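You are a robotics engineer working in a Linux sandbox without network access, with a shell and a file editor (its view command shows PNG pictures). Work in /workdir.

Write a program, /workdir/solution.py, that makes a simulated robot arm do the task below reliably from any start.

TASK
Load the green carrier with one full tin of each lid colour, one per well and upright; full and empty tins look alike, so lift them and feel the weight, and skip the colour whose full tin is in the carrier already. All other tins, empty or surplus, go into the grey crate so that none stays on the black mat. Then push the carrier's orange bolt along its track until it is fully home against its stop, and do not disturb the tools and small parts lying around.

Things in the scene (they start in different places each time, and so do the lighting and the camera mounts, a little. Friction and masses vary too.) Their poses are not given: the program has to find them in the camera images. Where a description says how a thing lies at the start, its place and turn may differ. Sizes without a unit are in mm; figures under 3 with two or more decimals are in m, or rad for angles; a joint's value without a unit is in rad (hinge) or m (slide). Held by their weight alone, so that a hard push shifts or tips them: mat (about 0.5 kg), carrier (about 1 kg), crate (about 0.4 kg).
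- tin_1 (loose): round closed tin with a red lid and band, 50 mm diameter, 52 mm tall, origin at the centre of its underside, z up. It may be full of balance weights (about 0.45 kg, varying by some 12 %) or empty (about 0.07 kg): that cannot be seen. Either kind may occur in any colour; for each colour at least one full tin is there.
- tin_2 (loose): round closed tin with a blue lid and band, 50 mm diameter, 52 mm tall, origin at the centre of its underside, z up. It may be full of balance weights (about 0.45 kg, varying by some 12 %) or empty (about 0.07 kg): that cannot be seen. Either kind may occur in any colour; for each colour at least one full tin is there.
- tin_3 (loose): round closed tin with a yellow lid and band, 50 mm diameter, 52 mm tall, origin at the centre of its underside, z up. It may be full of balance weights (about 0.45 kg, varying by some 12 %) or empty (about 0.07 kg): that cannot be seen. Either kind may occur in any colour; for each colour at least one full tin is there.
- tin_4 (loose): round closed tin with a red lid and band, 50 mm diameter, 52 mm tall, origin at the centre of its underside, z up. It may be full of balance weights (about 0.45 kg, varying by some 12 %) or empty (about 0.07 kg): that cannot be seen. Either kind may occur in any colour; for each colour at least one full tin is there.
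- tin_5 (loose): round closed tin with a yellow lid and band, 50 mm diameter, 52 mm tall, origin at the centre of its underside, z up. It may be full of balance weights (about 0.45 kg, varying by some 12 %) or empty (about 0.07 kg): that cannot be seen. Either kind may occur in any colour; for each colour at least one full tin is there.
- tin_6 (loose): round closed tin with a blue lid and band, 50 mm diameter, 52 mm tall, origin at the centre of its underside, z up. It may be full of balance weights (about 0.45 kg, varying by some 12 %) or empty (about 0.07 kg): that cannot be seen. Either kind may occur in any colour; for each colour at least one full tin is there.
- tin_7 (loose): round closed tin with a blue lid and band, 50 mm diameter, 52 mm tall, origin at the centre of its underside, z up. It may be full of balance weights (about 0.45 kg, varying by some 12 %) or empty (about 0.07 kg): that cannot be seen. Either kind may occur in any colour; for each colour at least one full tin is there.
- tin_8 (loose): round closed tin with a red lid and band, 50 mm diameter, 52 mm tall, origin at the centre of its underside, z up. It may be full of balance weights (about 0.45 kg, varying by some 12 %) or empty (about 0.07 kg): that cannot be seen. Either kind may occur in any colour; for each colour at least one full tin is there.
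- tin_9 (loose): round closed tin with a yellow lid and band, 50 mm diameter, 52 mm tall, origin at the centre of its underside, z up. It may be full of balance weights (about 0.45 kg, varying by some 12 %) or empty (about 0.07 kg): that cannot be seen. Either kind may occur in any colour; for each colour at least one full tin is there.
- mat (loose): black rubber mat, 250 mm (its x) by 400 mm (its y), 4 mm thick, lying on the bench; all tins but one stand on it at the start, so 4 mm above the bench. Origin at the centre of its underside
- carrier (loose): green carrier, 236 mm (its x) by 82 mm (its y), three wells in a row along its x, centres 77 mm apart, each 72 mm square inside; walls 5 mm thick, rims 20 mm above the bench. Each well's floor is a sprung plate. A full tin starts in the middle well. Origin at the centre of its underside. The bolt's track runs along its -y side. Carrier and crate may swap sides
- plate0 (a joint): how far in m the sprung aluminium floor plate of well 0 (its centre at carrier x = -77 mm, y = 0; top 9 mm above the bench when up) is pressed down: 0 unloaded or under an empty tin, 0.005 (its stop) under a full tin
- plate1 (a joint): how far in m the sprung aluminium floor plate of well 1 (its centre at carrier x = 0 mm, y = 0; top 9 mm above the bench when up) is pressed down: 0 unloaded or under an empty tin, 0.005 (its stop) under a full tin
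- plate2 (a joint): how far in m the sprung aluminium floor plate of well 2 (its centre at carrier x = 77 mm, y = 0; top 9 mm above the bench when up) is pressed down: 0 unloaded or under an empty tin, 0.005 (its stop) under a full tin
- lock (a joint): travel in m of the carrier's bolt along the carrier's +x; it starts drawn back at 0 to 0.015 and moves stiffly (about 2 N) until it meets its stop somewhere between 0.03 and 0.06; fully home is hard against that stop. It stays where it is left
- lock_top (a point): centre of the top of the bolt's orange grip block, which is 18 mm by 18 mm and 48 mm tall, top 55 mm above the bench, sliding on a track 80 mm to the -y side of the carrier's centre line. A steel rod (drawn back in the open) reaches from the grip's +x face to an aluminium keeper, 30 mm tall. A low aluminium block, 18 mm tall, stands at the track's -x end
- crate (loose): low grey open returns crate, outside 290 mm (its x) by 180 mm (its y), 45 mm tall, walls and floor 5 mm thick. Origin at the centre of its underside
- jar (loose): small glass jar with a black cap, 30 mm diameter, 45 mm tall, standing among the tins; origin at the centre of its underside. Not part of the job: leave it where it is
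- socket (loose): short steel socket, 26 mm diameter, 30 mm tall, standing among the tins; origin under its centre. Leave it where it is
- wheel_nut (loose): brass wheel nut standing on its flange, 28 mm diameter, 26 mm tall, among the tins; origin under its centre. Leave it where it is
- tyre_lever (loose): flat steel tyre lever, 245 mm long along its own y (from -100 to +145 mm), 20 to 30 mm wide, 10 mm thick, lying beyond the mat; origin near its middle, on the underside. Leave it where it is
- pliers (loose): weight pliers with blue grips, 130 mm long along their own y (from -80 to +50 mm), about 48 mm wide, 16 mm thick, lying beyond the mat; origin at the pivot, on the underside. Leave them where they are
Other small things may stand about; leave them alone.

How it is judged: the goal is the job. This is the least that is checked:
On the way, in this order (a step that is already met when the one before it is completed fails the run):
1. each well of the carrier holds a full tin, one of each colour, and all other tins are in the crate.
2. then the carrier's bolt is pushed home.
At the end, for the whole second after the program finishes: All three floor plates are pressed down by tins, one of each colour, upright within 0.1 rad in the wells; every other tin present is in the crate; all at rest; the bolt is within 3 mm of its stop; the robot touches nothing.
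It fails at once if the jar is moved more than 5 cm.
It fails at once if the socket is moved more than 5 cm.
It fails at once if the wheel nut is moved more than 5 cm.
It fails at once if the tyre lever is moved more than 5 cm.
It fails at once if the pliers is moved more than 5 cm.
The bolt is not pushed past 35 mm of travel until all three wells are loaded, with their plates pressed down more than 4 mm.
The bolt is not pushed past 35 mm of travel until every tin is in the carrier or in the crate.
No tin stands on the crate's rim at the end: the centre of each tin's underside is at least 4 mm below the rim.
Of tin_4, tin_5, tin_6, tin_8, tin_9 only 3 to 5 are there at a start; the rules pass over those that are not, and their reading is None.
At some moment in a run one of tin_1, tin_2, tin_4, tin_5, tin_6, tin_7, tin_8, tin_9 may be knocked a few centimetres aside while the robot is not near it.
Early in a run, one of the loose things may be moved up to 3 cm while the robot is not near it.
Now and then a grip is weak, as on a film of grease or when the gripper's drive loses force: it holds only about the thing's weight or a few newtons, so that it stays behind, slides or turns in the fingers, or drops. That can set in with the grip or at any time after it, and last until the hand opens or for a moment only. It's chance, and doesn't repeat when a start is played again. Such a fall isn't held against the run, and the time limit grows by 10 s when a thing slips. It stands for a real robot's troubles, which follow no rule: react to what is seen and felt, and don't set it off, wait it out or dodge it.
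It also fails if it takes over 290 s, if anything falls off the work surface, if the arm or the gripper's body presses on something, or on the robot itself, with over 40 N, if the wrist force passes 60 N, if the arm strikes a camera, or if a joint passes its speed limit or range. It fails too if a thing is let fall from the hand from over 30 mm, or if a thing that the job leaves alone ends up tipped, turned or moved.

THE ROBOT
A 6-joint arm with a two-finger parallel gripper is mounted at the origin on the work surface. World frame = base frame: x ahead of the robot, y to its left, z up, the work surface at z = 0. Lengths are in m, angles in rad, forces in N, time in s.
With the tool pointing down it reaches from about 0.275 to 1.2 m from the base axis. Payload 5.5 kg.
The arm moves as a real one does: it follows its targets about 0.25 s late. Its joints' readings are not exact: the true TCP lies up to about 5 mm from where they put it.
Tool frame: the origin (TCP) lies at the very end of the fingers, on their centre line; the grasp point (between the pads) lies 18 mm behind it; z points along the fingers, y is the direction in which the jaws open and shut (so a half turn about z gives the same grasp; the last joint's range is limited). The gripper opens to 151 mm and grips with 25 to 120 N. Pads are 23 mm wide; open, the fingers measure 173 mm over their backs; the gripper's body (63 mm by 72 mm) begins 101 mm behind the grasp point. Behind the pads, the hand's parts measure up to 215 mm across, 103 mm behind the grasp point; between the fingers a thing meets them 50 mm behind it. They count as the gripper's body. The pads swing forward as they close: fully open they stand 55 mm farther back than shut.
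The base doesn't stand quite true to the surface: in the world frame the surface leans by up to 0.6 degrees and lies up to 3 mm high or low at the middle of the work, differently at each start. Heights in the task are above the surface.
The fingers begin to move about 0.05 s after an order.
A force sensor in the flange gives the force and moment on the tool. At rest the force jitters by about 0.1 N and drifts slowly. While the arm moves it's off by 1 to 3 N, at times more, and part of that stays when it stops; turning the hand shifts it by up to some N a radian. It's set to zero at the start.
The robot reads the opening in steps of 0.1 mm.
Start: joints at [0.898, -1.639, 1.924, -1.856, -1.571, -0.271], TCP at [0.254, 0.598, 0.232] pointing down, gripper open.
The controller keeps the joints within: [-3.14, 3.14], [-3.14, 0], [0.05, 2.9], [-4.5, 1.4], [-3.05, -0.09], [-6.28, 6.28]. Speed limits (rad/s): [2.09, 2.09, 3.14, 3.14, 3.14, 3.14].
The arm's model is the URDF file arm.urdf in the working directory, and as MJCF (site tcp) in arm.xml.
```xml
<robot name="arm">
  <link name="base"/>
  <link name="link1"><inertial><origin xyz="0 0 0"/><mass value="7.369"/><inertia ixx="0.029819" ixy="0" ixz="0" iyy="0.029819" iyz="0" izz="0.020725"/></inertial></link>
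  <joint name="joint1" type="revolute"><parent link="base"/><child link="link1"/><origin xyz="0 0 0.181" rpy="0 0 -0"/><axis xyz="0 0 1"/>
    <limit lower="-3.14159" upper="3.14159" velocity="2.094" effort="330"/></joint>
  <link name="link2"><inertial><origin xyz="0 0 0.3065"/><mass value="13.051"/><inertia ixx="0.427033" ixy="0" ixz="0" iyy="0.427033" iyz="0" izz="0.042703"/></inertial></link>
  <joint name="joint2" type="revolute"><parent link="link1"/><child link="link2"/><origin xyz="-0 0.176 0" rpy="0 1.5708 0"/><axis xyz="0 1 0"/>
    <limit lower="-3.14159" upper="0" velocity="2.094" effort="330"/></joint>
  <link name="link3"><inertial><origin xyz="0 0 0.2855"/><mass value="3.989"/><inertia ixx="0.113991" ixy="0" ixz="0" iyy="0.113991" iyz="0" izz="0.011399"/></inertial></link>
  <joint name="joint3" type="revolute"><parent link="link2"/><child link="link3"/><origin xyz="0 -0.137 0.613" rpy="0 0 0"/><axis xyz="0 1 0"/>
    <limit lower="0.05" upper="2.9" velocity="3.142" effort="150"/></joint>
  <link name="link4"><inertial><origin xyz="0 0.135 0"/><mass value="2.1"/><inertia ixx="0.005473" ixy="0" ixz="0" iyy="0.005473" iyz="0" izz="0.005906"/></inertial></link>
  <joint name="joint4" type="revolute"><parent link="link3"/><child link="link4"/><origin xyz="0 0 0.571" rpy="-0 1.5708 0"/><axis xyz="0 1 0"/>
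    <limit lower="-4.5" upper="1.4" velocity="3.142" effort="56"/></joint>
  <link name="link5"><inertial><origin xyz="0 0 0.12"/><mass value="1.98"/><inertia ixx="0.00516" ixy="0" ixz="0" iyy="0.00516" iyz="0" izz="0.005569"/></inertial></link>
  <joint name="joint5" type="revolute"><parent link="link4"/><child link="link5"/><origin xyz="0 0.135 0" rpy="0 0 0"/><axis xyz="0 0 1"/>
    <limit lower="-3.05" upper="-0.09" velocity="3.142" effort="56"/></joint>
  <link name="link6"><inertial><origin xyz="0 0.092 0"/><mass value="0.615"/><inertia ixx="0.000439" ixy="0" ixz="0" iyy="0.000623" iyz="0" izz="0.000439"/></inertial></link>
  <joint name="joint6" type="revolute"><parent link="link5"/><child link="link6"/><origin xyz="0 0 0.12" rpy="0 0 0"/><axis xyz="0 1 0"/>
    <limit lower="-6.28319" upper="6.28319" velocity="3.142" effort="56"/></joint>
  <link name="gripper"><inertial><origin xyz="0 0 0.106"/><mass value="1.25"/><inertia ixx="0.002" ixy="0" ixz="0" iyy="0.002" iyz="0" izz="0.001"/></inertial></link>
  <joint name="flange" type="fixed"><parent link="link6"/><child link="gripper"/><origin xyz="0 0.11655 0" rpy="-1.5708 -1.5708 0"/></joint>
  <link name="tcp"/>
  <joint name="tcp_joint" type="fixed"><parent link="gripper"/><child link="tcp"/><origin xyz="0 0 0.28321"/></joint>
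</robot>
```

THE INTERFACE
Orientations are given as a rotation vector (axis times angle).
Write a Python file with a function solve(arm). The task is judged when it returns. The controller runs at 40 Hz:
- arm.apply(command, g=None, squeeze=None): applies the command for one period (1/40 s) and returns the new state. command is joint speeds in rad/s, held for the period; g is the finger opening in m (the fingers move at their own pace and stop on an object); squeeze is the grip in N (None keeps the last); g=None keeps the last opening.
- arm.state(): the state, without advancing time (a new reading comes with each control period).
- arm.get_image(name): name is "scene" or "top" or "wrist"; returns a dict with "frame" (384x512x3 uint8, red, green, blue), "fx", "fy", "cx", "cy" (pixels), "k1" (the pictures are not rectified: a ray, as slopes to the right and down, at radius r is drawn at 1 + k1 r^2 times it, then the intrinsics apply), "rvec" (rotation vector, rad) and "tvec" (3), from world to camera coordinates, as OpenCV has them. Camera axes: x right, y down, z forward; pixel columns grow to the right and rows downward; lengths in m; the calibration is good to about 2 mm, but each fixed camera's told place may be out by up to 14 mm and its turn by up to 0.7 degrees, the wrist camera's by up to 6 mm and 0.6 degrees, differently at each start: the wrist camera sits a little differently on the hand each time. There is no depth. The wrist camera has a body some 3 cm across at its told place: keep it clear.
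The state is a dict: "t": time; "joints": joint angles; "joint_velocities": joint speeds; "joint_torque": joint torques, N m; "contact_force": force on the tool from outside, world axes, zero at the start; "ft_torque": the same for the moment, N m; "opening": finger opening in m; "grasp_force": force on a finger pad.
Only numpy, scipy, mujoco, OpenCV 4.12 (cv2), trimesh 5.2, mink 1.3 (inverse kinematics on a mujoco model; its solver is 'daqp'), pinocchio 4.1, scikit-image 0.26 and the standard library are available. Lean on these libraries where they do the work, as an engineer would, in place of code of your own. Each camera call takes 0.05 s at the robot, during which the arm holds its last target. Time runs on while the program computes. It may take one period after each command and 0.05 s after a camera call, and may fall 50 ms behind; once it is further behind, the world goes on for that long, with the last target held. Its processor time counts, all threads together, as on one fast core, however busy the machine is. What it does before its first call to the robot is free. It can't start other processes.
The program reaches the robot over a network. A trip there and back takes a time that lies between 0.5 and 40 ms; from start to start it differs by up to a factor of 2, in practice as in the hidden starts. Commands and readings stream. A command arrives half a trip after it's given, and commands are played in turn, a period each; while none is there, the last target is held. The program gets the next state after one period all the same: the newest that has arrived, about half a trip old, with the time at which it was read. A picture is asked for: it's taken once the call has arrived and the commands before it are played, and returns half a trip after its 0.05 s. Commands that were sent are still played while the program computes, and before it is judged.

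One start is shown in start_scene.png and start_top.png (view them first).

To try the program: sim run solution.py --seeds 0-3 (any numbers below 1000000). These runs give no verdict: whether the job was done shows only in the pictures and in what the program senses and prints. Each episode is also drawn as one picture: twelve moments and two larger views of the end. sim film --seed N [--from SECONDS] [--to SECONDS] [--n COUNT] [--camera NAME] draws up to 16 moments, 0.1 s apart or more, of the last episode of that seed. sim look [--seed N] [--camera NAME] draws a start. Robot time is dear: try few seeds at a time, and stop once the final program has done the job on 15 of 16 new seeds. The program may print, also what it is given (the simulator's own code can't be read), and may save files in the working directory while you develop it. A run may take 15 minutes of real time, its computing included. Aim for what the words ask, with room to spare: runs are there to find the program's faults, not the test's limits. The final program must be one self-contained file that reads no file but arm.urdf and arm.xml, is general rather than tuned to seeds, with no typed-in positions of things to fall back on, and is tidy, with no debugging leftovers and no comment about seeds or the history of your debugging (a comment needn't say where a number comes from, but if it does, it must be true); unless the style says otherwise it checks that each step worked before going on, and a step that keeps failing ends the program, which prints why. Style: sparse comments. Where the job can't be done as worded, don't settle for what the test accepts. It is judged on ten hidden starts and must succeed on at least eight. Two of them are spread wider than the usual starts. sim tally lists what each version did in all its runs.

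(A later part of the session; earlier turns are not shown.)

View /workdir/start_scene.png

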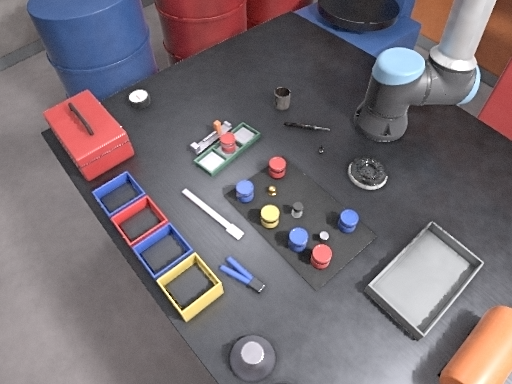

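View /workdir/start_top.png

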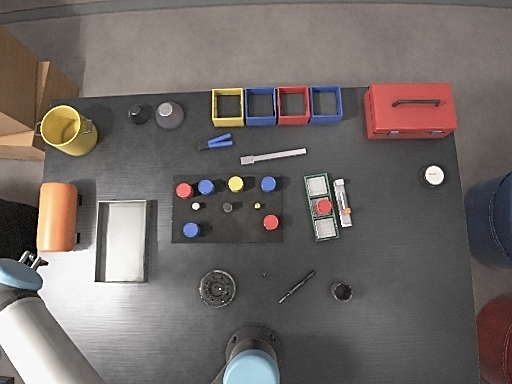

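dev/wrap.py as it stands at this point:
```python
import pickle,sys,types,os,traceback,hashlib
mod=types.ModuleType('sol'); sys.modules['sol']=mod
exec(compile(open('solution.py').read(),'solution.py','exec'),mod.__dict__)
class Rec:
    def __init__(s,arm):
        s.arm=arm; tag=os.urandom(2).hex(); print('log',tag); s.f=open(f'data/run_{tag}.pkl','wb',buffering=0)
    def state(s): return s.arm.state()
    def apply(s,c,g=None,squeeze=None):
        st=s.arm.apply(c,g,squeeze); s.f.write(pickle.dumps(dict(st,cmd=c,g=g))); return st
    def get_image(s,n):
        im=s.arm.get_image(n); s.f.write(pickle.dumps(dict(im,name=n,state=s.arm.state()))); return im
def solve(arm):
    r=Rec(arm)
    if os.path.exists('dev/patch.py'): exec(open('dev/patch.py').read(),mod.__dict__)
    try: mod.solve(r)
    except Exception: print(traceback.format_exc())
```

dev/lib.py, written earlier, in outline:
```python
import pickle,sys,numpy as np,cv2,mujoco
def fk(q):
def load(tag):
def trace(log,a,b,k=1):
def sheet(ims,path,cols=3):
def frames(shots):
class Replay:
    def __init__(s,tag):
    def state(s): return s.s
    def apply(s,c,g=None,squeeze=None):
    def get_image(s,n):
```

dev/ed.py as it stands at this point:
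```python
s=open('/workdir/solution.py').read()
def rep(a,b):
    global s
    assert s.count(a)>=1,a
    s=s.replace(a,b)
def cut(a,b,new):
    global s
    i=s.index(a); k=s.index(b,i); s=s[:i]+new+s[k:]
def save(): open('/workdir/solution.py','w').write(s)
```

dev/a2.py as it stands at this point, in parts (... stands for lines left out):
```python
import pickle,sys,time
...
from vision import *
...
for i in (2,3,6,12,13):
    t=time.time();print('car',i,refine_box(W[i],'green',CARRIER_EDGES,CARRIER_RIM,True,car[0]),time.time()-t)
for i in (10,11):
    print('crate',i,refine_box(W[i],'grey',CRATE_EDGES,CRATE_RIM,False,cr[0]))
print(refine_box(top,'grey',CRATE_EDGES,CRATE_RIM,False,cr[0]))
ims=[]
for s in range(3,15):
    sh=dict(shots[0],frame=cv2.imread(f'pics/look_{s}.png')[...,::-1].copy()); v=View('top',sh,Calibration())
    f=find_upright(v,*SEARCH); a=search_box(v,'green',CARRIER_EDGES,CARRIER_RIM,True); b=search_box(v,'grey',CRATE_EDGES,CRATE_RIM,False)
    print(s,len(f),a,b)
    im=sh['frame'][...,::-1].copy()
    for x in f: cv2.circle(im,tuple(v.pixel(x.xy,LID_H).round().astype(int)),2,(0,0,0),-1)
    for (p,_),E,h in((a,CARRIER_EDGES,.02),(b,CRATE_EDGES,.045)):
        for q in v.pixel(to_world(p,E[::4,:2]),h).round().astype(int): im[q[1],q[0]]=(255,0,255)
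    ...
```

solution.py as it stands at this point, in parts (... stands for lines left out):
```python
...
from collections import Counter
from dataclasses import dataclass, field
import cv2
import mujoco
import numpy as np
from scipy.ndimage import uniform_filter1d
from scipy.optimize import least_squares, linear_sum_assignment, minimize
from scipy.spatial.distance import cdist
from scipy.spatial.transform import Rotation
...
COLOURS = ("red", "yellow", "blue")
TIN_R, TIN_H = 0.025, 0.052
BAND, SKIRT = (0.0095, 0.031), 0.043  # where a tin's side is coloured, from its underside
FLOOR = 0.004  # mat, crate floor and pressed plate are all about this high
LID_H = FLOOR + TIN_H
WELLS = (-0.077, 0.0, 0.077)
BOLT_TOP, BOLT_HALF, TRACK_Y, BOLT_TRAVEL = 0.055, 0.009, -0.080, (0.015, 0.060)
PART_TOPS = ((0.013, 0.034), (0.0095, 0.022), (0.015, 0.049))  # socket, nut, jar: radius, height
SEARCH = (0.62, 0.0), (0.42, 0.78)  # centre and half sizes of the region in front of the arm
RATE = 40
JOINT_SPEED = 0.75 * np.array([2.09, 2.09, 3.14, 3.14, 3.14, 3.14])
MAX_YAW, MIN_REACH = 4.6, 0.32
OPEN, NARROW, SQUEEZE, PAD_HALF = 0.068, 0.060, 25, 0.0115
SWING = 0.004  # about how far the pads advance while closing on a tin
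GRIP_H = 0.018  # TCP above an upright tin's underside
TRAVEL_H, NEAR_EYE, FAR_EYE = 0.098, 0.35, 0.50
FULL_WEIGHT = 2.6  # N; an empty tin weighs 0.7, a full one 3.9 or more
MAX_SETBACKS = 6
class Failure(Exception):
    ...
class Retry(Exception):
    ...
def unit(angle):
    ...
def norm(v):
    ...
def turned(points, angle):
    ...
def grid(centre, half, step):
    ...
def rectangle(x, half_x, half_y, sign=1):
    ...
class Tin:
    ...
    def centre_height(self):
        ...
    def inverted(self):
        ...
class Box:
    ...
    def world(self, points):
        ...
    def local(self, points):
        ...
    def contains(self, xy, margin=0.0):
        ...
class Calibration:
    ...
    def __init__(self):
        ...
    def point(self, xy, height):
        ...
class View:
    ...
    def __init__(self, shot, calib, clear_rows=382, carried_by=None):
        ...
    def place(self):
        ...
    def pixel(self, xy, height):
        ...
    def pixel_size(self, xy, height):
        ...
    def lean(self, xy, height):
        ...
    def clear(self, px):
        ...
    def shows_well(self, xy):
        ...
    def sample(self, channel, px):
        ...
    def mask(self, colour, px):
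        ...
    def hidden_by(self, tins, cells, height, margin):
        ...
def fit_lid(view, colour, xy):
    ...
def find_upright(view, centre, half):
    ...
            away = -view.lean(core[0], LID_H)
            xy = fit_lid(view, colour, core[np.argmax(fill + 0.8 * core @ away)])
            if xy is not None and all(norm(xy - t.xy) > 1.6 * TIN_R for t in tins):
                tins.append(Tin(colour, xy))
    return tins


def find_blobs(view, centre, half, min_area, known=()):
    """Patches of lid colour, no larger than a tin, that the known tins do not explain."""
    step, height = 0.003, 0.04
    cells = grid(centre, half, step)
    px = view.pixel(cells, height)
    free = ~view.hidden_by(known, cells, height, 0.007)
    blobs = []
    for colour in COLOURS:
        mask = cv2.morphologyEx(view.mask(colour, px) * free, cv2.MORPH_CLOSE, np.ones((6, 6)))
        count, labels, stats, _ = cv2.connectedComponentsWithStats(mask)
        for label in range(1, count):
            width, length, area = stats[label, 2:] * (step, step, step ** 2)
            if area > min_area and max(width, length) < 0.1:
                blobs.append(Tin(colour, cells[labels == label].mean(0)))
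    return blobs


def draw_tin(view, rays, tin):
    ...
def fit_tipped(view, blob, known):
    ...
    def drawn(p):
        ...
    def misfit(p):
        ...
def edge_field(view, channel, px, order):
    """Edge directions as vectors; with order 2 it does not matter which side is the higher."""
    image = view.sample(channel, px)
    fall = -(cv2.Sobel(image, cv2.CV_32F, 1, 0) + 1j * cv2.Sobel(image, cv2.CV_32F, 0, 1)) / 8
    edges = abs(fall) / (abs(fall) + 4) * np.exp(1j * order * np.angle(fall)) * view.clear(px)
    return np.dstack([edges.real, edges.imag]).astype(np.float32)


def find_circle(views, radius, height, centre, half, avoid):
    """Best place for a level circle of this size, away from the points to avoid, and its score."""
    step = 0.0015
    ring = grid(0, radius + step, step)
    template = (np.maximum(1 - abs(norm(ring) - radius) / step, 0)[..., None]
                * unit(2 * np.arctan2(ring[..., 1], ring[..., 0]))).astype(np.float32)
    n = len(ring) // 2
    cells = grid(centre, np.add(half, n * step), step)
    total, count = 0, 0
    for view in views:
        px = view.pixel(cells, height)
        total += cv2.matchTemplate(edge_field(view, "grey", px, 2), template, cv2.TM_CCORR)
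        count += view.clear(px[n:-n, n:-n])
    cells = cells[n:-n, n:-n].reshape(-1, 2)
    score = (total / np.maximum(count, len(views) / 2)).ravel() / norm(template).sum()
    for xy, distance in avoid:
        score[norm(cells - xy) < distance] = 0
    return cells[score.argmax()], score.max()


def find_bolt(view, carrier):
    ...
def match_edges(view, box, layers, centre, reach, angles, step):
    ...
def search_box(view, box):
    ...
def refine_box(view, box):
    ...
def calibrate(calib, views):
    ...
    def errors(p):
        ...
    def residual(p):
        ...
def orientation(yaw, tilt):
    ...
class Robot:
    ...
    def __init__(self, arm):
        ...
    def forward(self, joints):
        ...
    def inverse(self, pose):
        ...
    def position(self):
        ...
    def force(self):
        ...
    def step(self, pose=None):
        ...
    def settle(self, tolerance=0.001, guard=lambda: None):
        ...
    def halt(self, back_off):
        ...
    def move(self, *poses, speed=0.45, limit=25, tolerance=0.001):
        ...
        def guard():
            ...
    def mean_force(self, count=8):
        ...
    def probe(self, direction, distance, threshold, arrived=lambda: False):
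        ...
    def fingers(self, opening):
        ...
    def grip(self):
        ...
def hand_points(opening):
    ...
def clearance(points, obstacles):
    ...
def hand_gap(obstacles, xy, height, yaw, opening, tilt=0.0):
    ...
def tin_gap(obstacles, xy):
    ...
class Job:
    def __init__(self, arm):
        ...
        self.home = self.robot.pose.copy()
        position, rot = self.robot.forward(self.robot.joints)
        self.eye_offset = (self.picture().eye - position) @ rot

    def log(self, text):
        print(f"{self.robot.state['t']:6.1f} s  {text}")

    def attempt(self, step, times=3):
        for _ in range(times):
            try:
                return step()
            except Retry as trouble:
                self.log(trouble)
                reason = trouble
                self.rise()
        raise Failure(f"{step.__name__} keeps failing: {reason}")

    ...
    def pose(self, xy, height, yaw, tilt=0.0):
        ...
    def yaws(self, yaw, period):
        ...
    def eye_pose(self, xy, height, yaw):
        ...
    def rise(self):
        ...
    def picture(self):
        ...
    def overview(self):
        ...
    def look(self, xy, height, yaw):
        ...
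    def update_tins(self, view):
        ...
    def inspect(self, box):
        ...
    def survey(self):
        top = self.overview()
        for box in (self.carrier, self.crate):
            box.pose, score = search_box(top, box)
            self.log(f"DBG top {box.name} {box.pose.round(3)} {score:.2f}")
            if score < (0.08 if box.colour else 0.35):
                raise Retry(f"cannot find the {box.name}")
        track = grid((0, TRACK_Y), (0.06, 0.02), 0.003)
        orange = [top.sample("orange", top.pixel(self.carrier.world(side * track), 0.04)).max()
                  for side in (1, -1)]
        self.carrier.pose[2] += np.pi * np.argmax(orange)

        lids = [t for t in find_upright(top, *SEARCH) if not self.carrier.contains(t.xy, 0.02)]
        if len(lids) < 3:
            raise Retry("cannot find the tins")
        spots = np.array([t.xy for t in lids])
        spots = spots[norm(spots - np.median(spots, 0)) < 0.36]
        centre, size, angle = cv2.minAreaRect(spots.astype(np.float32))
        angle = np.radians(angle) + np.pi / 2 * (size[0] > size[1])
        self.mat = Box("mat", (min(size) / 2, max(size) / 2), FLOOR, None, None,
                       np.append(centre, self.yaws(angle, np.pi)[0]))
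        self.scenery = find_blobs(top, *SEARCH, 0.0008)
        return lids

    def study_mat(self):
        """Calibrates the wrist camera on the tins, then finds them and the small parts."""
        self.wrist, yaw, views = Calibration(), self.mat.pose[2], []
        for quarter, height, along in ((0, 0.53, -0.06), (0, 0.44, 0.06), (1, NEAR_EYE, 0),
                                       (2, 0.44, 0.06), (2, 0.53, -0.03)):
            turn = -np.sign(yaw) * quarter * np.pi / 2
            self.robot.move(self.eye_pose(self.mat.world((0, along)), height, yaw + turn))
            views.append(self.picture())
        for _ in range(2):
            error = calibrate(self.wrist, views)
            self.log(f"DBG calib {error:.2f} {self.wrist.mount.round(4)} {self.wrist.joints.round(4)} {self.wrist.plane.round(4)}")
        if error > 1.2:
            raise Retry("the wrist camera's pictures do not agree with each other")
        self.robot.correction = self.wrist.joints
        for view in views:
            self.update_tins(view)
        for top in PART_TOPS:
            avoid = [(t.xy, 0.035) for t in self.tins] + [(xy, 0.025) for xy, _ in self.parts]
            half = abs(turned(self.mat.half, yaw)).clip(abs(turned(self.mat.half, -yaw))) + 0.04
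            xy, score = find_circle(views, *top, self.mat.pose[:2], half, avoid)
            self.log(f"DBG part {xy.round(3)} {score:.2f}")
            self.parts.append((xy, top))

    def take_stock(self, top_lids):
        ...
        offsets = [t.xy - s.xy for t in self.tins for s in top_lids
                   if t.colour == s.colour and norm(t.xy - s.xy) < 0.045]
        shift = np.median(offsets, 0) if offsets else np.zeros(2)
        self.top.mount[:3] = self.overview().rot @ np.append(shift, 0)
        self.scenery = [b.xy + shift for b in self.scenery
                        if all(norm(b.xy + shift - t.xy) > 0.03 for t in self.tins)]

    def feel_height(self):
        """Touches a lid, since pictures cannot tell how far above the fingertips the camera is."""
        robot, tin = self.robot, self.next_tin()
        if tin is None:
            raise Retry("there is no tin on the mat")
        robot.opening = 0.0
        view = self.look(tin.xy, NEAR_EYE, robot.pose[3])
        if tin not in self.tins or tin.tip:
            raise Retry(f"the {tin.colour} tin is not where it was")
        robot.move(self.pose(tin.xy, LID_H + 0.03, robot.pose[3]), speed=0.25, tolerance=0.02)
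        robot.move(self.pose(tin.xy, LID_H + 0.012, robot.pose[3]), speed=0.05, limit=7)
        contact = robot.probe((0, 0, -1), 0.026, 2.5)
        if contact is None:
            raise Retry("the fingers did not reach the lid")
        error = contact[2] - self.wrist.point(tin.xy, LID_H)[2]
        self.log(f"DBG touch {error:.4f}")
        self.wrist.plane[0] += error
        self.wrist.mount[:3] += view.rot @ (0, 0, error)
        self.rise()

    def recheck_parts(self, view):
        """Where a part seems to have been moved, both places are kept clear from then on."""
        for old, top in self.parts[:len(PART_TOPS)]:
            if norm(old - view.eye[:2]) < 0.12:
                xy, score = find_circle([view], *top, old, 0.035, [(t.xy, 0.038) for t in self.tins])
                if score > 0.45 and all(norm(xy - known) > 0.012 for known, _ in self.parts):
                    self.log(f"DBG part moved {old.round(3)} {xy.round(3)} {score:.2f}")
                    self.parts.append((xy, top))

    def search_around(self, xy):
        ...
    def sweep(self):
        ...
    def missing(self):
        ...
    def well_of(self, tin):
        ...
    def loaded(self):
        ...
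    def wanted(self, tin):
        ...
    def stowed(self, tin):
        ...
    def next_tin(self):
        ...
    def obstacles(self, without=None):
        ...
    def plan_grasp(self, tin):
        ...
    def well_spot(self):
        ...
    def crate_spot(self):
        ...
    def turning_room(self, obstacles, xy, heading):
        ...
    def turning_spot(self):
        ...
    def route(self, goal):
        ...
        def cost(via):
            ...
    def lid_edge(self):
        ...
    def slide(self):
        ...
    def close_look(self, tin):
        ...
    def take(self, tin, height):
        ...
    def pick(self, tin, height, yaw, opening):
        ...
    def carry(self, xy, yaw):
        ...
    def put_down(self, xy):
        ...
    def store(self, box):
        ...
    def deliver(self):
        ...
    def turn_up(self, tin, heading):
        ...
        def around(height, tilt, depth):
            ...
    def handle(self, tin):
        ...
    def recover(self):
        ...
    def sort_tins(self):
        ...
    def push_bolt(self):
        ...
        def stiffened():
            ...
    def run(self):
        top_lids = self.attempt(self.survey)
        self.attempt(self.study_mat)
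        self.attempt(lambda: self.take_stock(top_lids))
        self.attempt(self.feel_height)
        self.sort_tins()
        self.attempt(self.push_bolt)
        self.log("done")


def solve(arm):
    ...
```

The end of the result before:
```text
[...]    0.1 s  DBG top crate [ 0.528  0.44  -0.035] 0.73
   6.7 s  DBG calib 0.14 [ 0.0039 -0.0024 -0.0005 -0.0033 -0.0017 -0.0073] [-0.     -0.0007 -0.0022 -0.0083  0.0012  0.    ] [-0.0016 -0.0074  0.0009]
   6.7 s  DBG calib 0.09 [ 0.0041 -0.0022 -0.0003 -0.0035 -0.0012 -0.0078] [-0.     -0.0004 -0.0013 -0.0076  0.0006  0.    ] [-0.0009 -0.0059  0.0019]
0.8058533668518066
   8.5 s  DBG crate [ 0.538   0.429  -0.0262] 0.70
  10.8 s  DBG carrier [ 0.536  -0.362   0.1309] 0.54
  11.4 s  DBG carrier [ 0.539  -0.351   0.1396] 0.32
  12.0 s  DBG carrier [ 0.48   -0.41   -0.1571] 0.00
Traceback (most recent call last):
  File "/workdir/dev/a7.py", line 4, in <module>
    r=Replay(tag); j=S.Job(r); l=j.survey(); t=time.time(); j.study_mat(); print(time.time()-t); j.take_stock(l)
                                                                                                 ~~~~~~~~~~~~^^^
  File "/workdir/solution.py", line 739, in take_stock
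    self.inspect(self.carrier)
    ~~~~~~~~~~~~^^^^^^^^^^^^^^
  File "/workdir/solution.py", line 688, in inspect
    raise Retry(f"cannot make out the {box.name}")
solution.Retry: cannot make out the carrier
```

```bash
cd /workdir; sim run dev/wrap.py --seeds 3-4 | cut -c1-200 | grep -v "DBG yaw"
```

```text
seed 3: ran (163.45 s, 3.59 s of it while the program computed)
  peaks (forces smoothed over 0.04 s; joint_speed as a share of its limit): {'wrist_N': 13.19, 'joint_speed': 0.74}
  printed:
    log f60d
       0.0 s  DBG top carrier [0.508 0.312 0.035] 0.25
       0.0 s  DBG top crate [ 0.412 -0.448 -0.105] 0.71
      11.0 s  DBG calib 0.13 [-0.0008  0.0002 -0.0001 -0.0029 -0.0042 -0.0071] [-0.     -0.0002 -0.0007 -0.0083 -0.0005  0.    ] [-0.0006  0.0047  0.0058]
      11.0 s  DBG calib 0.10 [-0.0006  0.0004 -0.0001 -0.0032 -0.0037 -0.0066] [-0.      0.0001 -0.0001 -0.0081 -0.0007  0.    ] [-0.0005  0.0043  0.0018]
      11.0 s  DBG part [ 0.478 -0.086] 0.55
      11.0 s  DBG part [ 0.447 -0.191] 0.74
      11.0 s  DBG part [ 0.477 -0.146] 0.27
      13.4 s  DBG crate [ 0.412  -0.446  -0.0873] 0.73
      16.2 s  DBG carrier [0.511  0.325  0.0436] 0.56
      16.2 s  tins: {'red': 2, 'yellow': 2, 'blue': 2}; yellow is loaded already
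      23.5 s  DBG touch -0.0031
      31.6 s  yellow tin weighs 4.8 N DBG slide 0.0010
      33.6 s  DBG hover crate 0.72 shift 0.0010
      37.9 s  DBG contact -0.0020 slide 0.0010
      40.6 s  DBG crate [ 0.412  -0.446  -0.0873] 0.73
      40.6 s  yellow tin is in the crate DBG [-0.0232  0.0733]
      48.7 s  red tin weighs 4.5 N DBG slide 0.0010
      52.2 s  DBG hover carrier 0.58 shift 0.0007
      56.3 s  DBG contact -0.0004 slide 0.0010
      59.5 s  DBG carrier [0.511  0.325  0.0436] 0.55
      59.5 s  red tin is in the carrier DBG [-0.0005  0.0001]
      68.0 s  red tin weighs 5.0 N DBG slide 0.0010
      70.8 s  DBG hover crate 0.72 shift 0.0010
      75.1 s  DBG contact -0.0021 slide 0.0020
      77.9 s  DBG crate [ 0.412  -0.446  -0.0873] 0.74
      77.9 s  red tin is in the crate DBG [0.0002 0.0015]
      85.1 s  the tin slipped out of the fingers
      89.2 s  DBG part moved [ 0.477 -0.146] [ 0.46  -0.177] 0.46
      95.3 s  blue tin weighs 1.1 N DBG slide 0.0010
      98.1 s  DBG hover crate 0.74 shift 0.0010
     102.3 s  DBG contact -0.0023 slide 0.0010
     105.1 s  DBG crate [ 0.412  -0.446  -0.0873] 0.75
     105.1 s  blue tin is in the crate DBG [-0.0001  0.0006]
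     113.8 s  blue tin weighs 4.9 N DBG slide 0.0020
     116.1 s  DBG hover carrier 0.53 shift 0.0000
     120.9 s  DBG contact -0.0018 slide 0.0060
     124.2 s  DBG carrier [0.511  0.325  0.0436] 0.55
     124.2 s  blue tin is in the carrier DBG [0.0003 0.0003]
     126.2 s  DBG part moved [ 0.477 -0.146] [ 0.469 -0.125] 0.51
     132.4 s  blue tin weighs 4.4 N DBG slide 0.0000
     135.3 s  DBG hover crate 0.75 shift 0.0010
     139.3 s  DBG contact -0.0012 slide 0.0010
     142.1 s  DBG crate [ 0.412  -0.446  -0.0873] 0.75
     142.1 s  blue tin is in the crate DBG [-0.0019  0.0012]
     147.3 s  DBG carrier [0.511  0.325  0.0436] 0.55
     158.4 s  DBG push [0.98 1.02 1.02] 1.02 [1.02 1.02 1.02 1.02 2.49 2.64 2.64 2.54 2.55 2.55 2.56 2.56 2.56 2.56
     2.56 2.57] False
     161.9 s  DBG carrier [0.512  0.325  0.0611] 0.55
     161.9 s  bolt pushed 42 mm, carrier gave 1.7 mm
     161.9 s  done
seed 4: ran (151.16 s, 3.77 s of it while the program computed)
  peaks (forces smoothed over 0.04 s; joint_speed as a share of its limit): {'wrist_N': 14.5, 'joint_speed': 0.69}
  printed:
    log 6927
       0.0 s  DBG top carrier [ 0.492  0.336 -0.105] 0.22
       0.0 s  DBG top crate [ 0.536 -0.344 -0.105] 0.72
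      10.6 s  DBG calib 0.15 [-0.0002  0.0014 -0.0006 -0.0039 -0.0012 -0.0106] [ 0.     -0.0013 -0.0001 -0.0088 -0.0003  0.    ] [-0.0044 -0.003  -0.0022]
      10.6 s  DBG calib 0.07 [ 0.0002  0.0012 -0.0003 -0.0034 -0.0003 -0.011 ] [-0.     -0.0007  0.     -0.0066 -0.0002  0.    ] [-0.0028 -0.0015  0.002 ]
      10.6 s  DBG part [0.513 0.118] 0.99
      10.6 s  DBG part [ 0.501 -0.107] 0.71
      10.6 s  DBG part [0.515 0.007] 0.57
      13.4 s  DBG crate [ 0.567  -0.357  -0.0873] 0.76
      14.5 s  DBG crate [ 0.567  -0.357  -0.0873] 0.77
      17.2 s  DBG carrier [ 0.493   0.341  -0.1134] 0.54
      17.2 s  tins: {'red': 2, 'yellow': 2, 'blue': 2}; blue is loaded already
      23.2 s  DBG touch 0.0052
      31.4 s  yellow tin weighs 4.8 N DBG slide 0.0010
      34.6 s  DBG hover carrier 0.57 shift 0.0010
      39.0 s  DBG contact -0.0032 slide 0.0000
      42.2 s  DBG carrier [ 0.494   0.341  -0.1134] 0.55
      42.2 s  yellow tin is in the carrier DBG [0.0002 0.0004]
      50.7 s  yellow tin weighs 1.5 N DBG slide 0.0010
      52.9 s  DBG hover crate 0.79 shift 0.0010
      56.8 s  DBG contact -0.0007 slide 0.0000
      59.5 s  DBG crate [ 0.567  -0.357  -0.0873] 0.76
      59.5 s  yellow tin is in the crate DBG [-0.0004  0.0006]
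      67.6 s  blue tin weighs 1.4 N DBG slide 0.0010
      69.9 s  DBG hover crate 0.78 shift 0.0003
      73.8 s  DBG contact 0.0005 slide 0.0010
      76.5 s  DBG crate [ 0.567  -0.357  -0.0873] 0.76
      76.5 s  blue tin is in the crate DBG [0.     0.0006]
      84.8 s  yellow tin weighs 4.9 N DBG slide 0.0000
      87.6 s  DBG hover crate 0.80 shift 0.0008
      91.6 s  DBG contact 0.0004 slide 0.0020
      94.3 s  DBG crate [ 0.567  -0.357  -0.0873] 0.78
      94.3 s  yellow tin is in the crate DBG [0.     0.0006]
     102.7 s  red tin weighs 4.6 N DBG slide 0.0000
     104.9 s  DBG hover carrier 0.58 shift 0.0000
     109.2 s  DBG contact -0.0028 slide 0.0010
     112.5 s  DBG carrier [ 0.494   0.341  -0.1222] 0.54
     112.5 s  red tin is in the carrier DBG [-0.001   0.0003]
     120.4 s  red tin weighs 5.2 N DBG slide 0.0000
     123.6 s  DBG hover crate 0.71 shift 0.0020
     127.9 s  DBG contact -0.0001 slide 0.0040
     130.6 s  DBG crate [ 0.567  -0.357  -0.0873] 0.77
     130.6 s  red tin is in the crate DBG [-0.0004  0.0012]
     135.7 s  DBG carrier [ 0.494   0.341  -0.1134] 0.55
     146.1 s  DBG push [0.3  1.02 1.01] 1.01 [1.01 1.01 1.01 1.01 1.67 1.67 1.59 1.58 1.6  1.61 1.61 1.61 1.61 1.61
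     1.61 1.61] False
     149.7 s  DBG carrier [ 0.495   0.341  -0.1047] 0.54
     149.7 s  bolt pushed 36 mm, carrier gave 1.4 mm
     149.7 s  done
seed 3 drawn, picture: /workdir/pics/film_10_3.png
seed 4 drawn, picture: /workdir/pics/film_10_4.png
2 run
```

```bash
cd /workdir; python - <<'E'
import sys;sys.path.insert(0,'dev')
from lib import *
F=[]
for tag in('f60d','6927'):
    log,shots=load(tag)
    F+=[f for f,s in zip(frames(shots),shots) if s['state']['t']<11.5 or (tag=='f60d' and (33<s['state']['t']<43 or 85<s['state']['t']<88))][1:]
sheet(F,'pics/m.png',4)
log,shots=load('f60d'); trace(log,83.5,85.5,2)
E
```

View /workdir/pics/m.png

View /workdir/pics/film_10_3.png

```text
83.50 [418.67 -43.3   12.58] [-0.6 -1.8 -0.3] op 68.0 gf 0.0 0.068 cmd 0.022
83.55 [418.67 -43.3   12.57] [-0.8 -1.7 -0.2] op 68.0 gf 0.0 0.06568421052631579 cmd 0.024
83.60 [418.66 -43.29  12.61] [-0.9 -1.6 -0.3] op 65.9 gf 0.0 0.06336842105263159 cmd 0.024
83.65 [418.65 -43.29  12.73] [-0.9 -1.9 -0.5] op 63.6 gf 0.0 0.06105263157894737 cmd 0.024
83.70 [418.65 -43.29  12.91] [-0.9 -1.7 -0.1] op 61.4 gf 0.0 0.05873684210526316 cmd 0.024
83.75 [418.65 -43.29  13.15] [-1.  -1.7 -0. ] op 59.0 gf 0.0 0.05642105263157895 cmd 0.024
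83.80 [418.63 -43.28  13.43] [-1.1 -1.8 -0.5] op 56.7 gf 0.0 0.05410526315789474 cmd 0.023
83.85 [418.66 -43.29  13.76] [-1.2 -1.7 -0.5] op 54.3 gf 0.0 0.051789473684210524 cmd 0.023
83.90 [418.66 -43.3   14.1 ] [-1.1 -1.7 -0.3] op 52.0 gf 0.0 0.049473684210526316 cmd 0.023
83.95 [418.68 -43.3   14.46] [-0.5 -1.5 -1.7] op 49.8 gf 5.1 0.04715789473684211 cmd 0.023
84.00 [418.61 -43.26  14.78] [-0.7 -1.7 -4.1] op 49.0 gf 26.7 0.0 cmd 0.000
84.05 [418.39 -43.13  14.98] [-0.6 -1.7 -4.8] op 49.0 gf 26.7 0.0 cmd 0.000
84.10 [418.34 -43.1   15.24] [-0.6 -1.9 -4.7] op 49.0 gf 26.7 0.0 cmd 0.000
84.15 [418.34 -43.1   15.49] [-0.6 -1.7 -4.6] op 49.0 gf 26.7 0.0 cmd 0.000
84.25 [418.38 -43.18  15.91] [-1.8 -1.8 -2.6] op 49.0 gf 26.1 0.0 cmd 0.000
84.30 [418.38 -43.18  16.02] [-1.6 -1.9 -2.5] op 49.0 gf 26.2 0.0 cmd 0.009
84.35 [418.38 -43.18  16.11] [-1.5 -1.8 -2.6] op 49.0 gf 26.2 0.0 cmd 0.029
84.40 [418.38 -43.18  16.21] [-1.6 -1.9 -2.7] op 49.0 gf 26.2 0.0 cmd 0.061
84.45 [418.37 -43.17  16.39] [-1.1 -1.7 -2.7] op 49.0 gf 26.1 0.0 cmd 0.101
84.50 [418.34 -43.15  16.75] [-1.3 -2.  -2.5] op 49.0 gf 26.1 0.0 cmd 0.140
84.55 [418.33 -43.15  17.41] [-1.5 -1.9 -2.7] op 49.0 gf 26.1 0.0 cmd 0.179
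84.60 [418.33 -43.14  18.46] [-1.7 -2.  -3.2] op 48.9 gf 26.2 0.0 cmd 0.215
84.65 [418.33 -43.14  19.98] [-1.2 -1.7 -2.7] op 48.9 gf 26.2 0.0 cmd 0.238
84.70 [418.33 -43.14  22.  ] [-1.5 -2.8 -3.2] op 48.9 gf 26.2 0.0 cmd 0.249
84.75 [418.34 -43.15  24.54] [-2.  -2.6 -2.8] op 48.7 gf 26.2 0.0 cmd 0.250
84.80 [418.36 -43.17  27.54] [-1.7 -2.6 -2.2] op 48.6 gf 26.2 0.0 cmd 0.247
84.85 [418.39 -43.2   30.92] [-2.2 -3.4 -2.3] op 48.5 gf 26.2 0.0 cmd 0.245
84.90 [418.43 -43.22  34.61] [-1.9 -1.9 -2.7] op 48.4 gf 26.2 0.0 cmd 0.242
84.95 [418.46 -43.25  38.53] [-1.5 -1.8 -2.7] op 48.1 gf 26.2 0.0 cmd 0.240
85.00 [418.5  -43.27  42.61] [-1.8 -2.7 -3.1] op 47.7 gf 26.1 0.0 cmd 0.237
85.05 [418.55 -43.29  46.83] [-2.9 -2.1  1.4] op 45.9 gf 1.0 0.0 cmd 0.235
85.10 [418.78 -43.37  51.27] [ 0.  -2.5 -0.2] op 33.4 gf 0.0 0.06 cmd 0.000
85.15 [418.89 -43.42  55.58] [-0.6 -1.9  0.2] op 29.5 gf 0.0 0.06 cmd 0.000
85.20 [418.97 -43.47  59.34] [-0.8 -2.   0.2] op 37.3 gf 0.0 0.06 cmd 0.000
85.25 [418.99 -43.48  62.35] [-0.7 -1.9  0.5] op 45.2 gf 0.0 0.06 cmd 0.000
85.30 [418.96 -43.46  64.63] [-0.7 -1.3  0. ] op 53.3 gf 0.0 0.06 cmd 0.000
85.35 [418.92 -43.44  66.31] [-0.5 -1.5  0. ] op 59.5 gf 0.0 0.06 cmd 0.000
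85.40 [418.86 -43.41  67.54] [-0.9 -1.5 -0.3] op 59.9 gf 0.0 0.06 cmd 0.000
85.45 [418.82 -43.38  68.41] [-0.7 -1.5 -0.1] op 59.9 gf 0.0 0.06 cmd 0.000
85.50 [418.77 -43.36  69.03] [-0.9 -1.9 -0.3] op 59.9 gf 0.0 0.06 cmd 0.000
```

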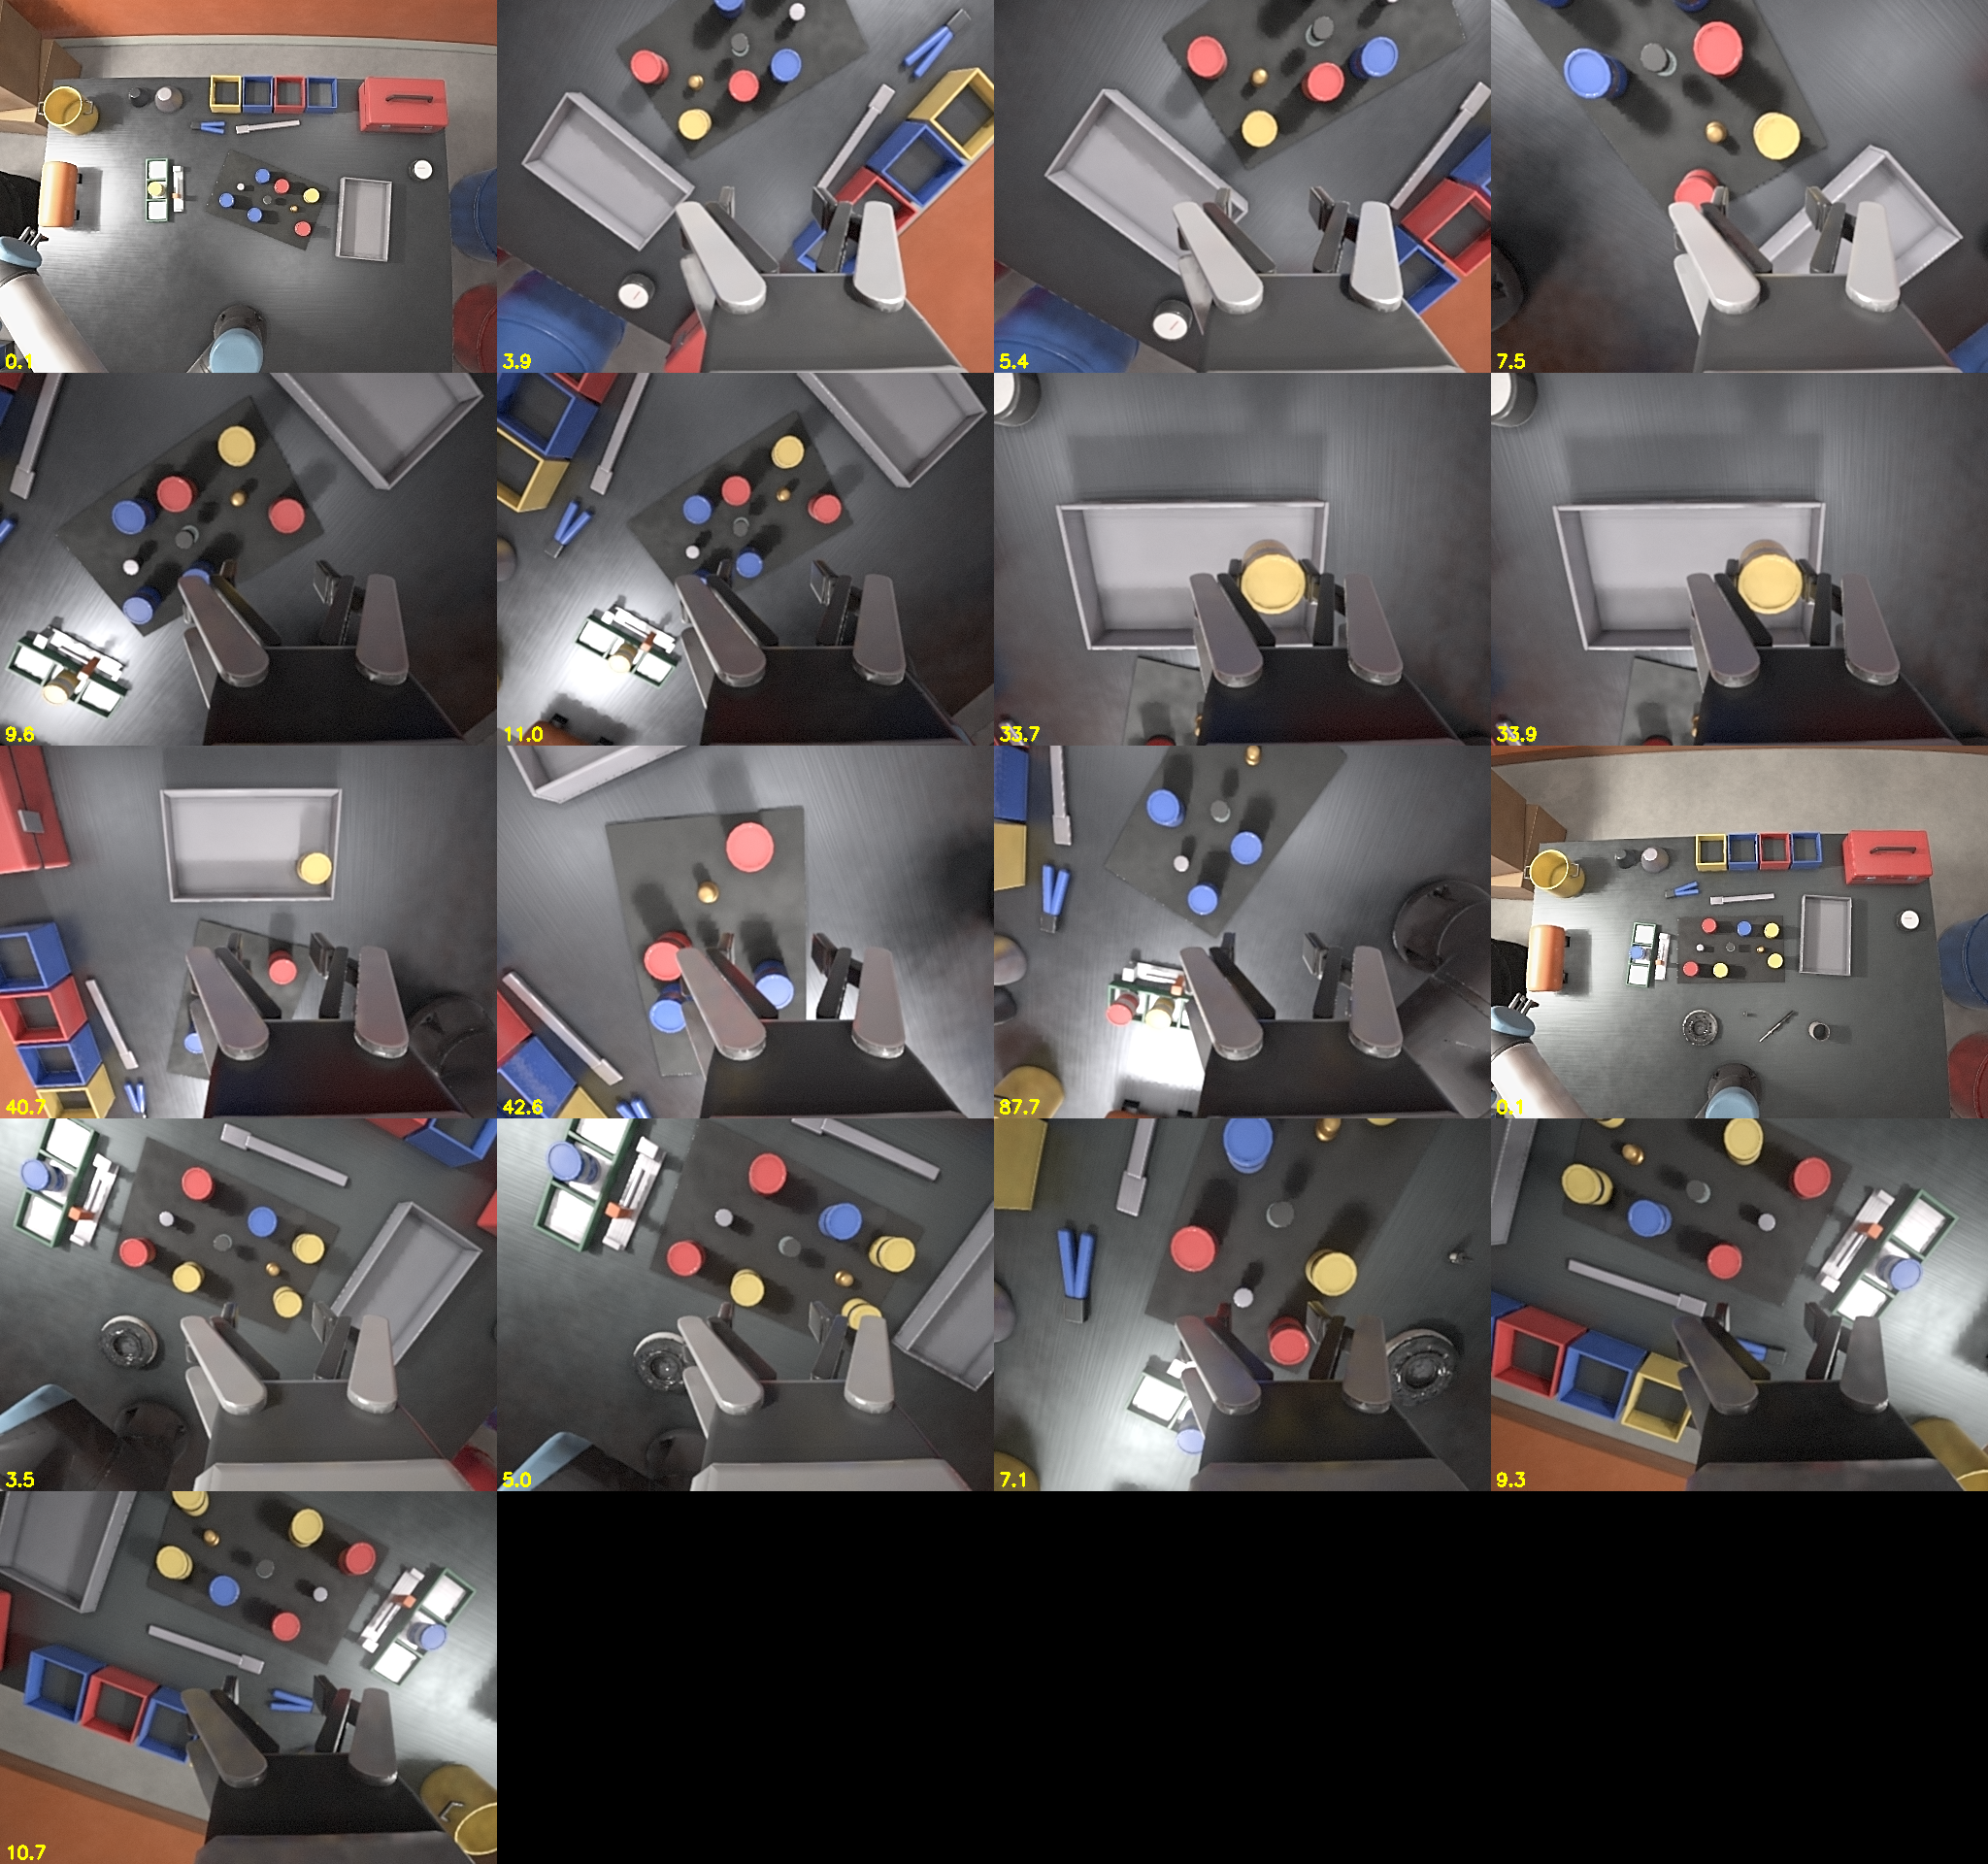

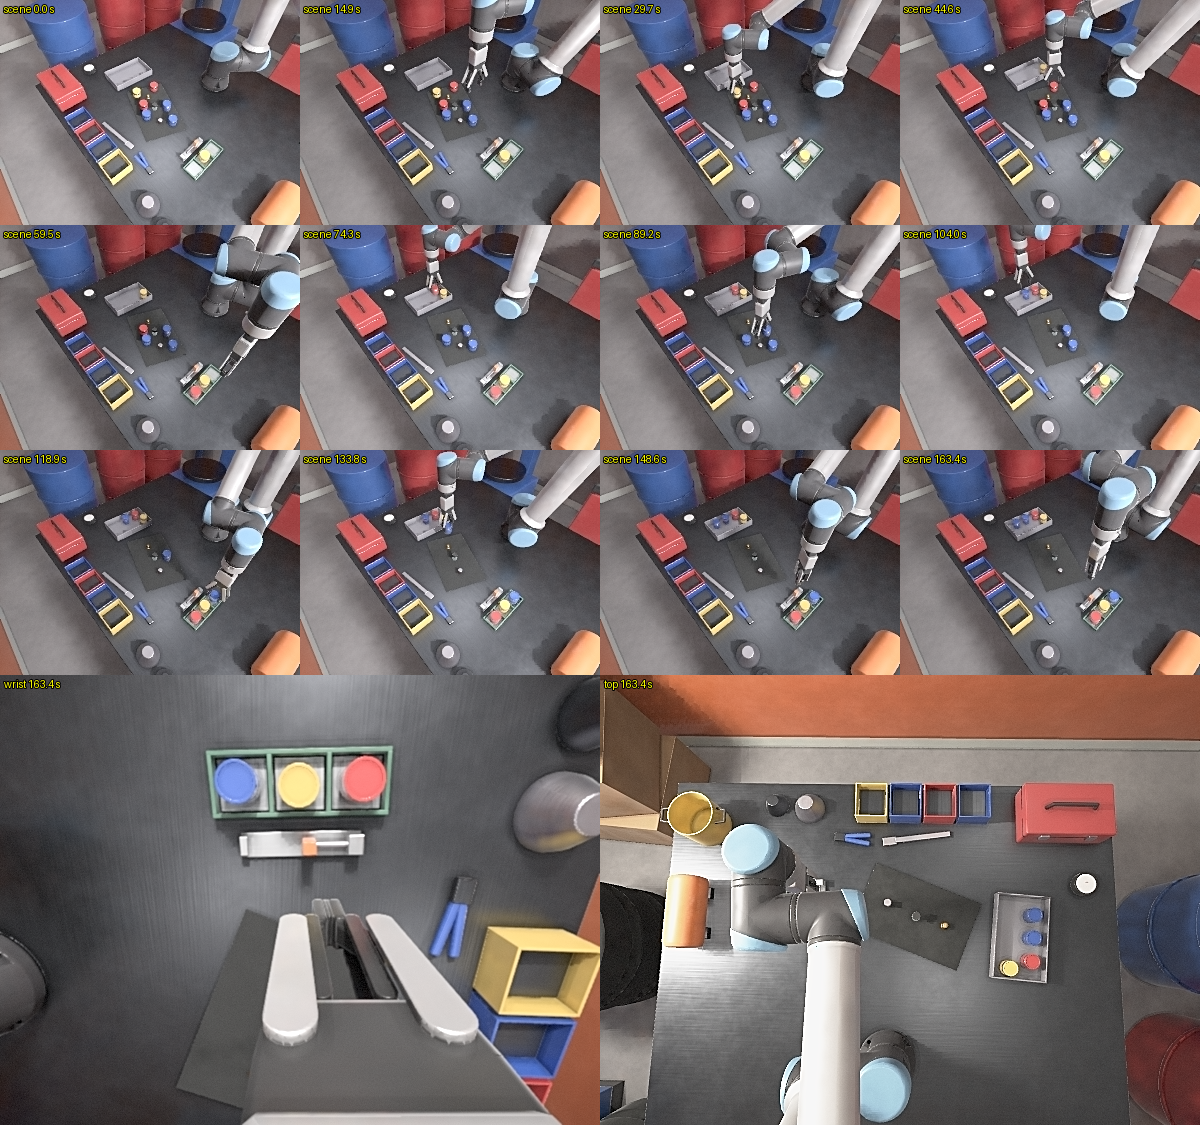

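```bash
cd /workdir; python - <<'E'
import sys;sys.path.insert(0,'dev')
from ed import *
rep("def find_blobs(view, centre, half, min_area, known=()):","def find_blobs(view, centre, half, min_area, known=(), min_width=0.0):")
rep('''        count, labels, stats, _ = cv2.connectedComponentsWithStats(mask)
''','''        count, labels, stats, _ = cv2.connectedComponentsWithStats(mask)
        depth = cv2.distanceTransform(mask, cv2.DIST_L2, 5) * step
''')
rep('''            if area > min_area and max(width, length) < 0.1:
''','''            if (area > min_area and max(width, length) < 0.1
                    and 2 * depth[labels == label].max() > min_width):
''')
rep("mask = cv2.morphologyEx(view.mask(colour, px) * free, cv2.MORPH_CLOSE, np.ones((6, 6)))","mask = cv2.morphologyEx(view.mask(colour, px) * free, cv2.MORPH_CLOSE, np.ones((5, 5)))")
cut("        lids = [t for t in find_upright(top","    def study_mat",'''        lids = [t for t in find_blobs(top, *SEARCH, 0.001, min_width=0.044)
                if not self.carrier.contains(t.xy, 0.02)]
        if len(lids) < 4:
            raise Retry("cannot find the tins")
        middle = np.median([t.xy for t in lids], 0)
        lids = [t for t in lids if norm(t.xy - middle) < 0.34]
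        centre, size, angle = cv2.minAreaRect(np.float32([t.xy for t in lids]))
        angle = np.radians(angle) + np.pi / 2 * (size[0] > size[1])
        self.mat = Box("mat", (min(size) / 2, max(size) / 2), FLOOR, None, None,
                       np.append(centre, self.yaws(angle, np.pi)[0]))
        self.scenery = [b.xy for b in find_blobs(top, *SEARCH, 0.0008)
                        if all(norm(b.xy - t.xy) > 0.01 for t in lids)]
        self.log(f"DBG top lids {len(lids)} {self.mat}")
        return lids

''')
cut("        for top in PART_TOPS:","    def feel_height",'''        return views

    def take_stock(self, top_lids, views):
        offsets = [t.xy - s.xy for t in self.tins for s in top_lids
                   if t.colour == s.colour and norm(t.xy - s.xy) < 0.045]
        shift = np.median(offsets, 0) if offsets else np.zeros(2)
        self.top.mount[:3] += self.overview().rot @ np.append(shift, 0)
        for box in (self.mat, self.crate, self.carrier):
            box.pose[:2] += shift
        self.scenery = [xy + shift for xy in self.scenery]
        for lid in top_lids:
            if all(norm(lid.xy + shift - t.xy) > 0.02 for t in self.tins):
                self.look(lid.xy + shift, FAR_EYE, self.robot.pose[3])
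        for box in (self.crate, self.carrier):
            self.attempt(self.inspect, box)

        first = [t for t in self.tins if self.well_of(t) == 1]
        if not first:
            raise Failure("there is no tin in the middle well")
        first[0].seated = True
        self.census, self.lost = Counter(t.colour for t in self.tins), []
        self.log(f"tins: {dict(self.census)}; {first[0].colour} is loaded already")
        for top in PART_TOPS:
            xy, score = find_circle(views, *top, self.mat.pose[:2], (0.17, 0.23), self.part_may_stand)
            self.log(f"DBG part {xy.round(3)} {score:.2f}")
            self.parts.append((xy, top))

    def part_may_stand(self, xy):
        taken = np.array([t.xy for t in self.tins] + [place for place, _ in self.parts])
        room = np.repeat([0.036, 0.012], [len(self.tins), len(self.parts)])
        return ((cdist(xy, taken) > room).all(1) & self.mat.contains(xy, (0.04, 0.1))
                & ~self.crate.contains(xy, 0.025) & ~self.carrier.contains(xy, (0.02, 0.07)))

''')
rep("room = np.repeat([0.036, 0.012]","room = np.repeat([0.036, 0.02]")
rep('''centre, half, avoid):
    """Best place for a level circle of this size, away from the points to avoid, and its score."""''','''centre, half, allowed):
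    """Best allowed place for a level circle of this size, and its score."""''')
rep('''    for xy, distance in avoid:
        score[norm(cells - xy) < distance] = 0
''','''    score *= allowed(cells)
''')
rep('''old, 0.035, [(t.xy, 0.038) for t in self.tins])
                if score > 0.45 and all(norm(xy - known) > 0.012 for known, _ in self.parts):''','''old, 0.04, self.part_may_stand)
                if score > 0.47:''')
rep('''    def attempt(self, step, times=3):
        for _ in range(times):
            try:
                return step()''','''    def attempt(self, step, *args):
        for _ in range(3):
            try:
                return step(*args)''')
rep('''        self.attempt(self.study_mat)
        self.attempt(lambda: self.take_stock(top_lids))
''','''        self.take_stock(top_lids, self.attempt(self.study_mat))
''')
save()
E
cat > dev/a8.py <<'E'
from lib import *
import solution as S,glob
log,shots=load('f60d'); top=shots[1]
fr=[cv2.imread(f'pics/look_{s}.png')[...,::-1].copy() for s in range(3,15)]+[load(t)[1][1]['frame'] for t in ('f60d','6927','a699','bf0b','1e2a')]
for f in fr:
    v=S.View(dict(top,frame=f),S.Calibration())
    print([len(S.find_blobs(v,*S.SEARCH,.001,min_width=w)) for w in (0,.03,.036,.04,.044,.048,.052)])
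E
python dev/a8.py
```

```text
[8, 8, 8, 8, 7, 3, 0]
[8, 8, 8, 8, 5, 1, 0]
[9, 9, 9, 9, 6, 1, 0]
[8, 8, 8, 8, 7, 3, 0]
[9, 9, 9, 9, 7, 4, 0]
[10, 10, 10, 10, 7, 1, 0]
[8, 8, 8, 8, 7, 1, 0]
[10, 10, 10, 10, 8, 0, 0]
[10, 10, 10, 10, 8, 2, 0]
[10, 10, 10, 10, 9, 2, 0]
[10, 10, 10, 10, 10, 2, 1]
[10, 10, 10, 10, 9, 5, 0]
[8, 8, 8, 8, 7, 3, 0]
[8, 8, 8, 8, 5, 1, 0]
[10, 10, 10, 10, 9, 3, 2]
[9, 9, 9, 9, 8, 3, 0]
[10, 10, 10, 10, 9, 1, 0]
```

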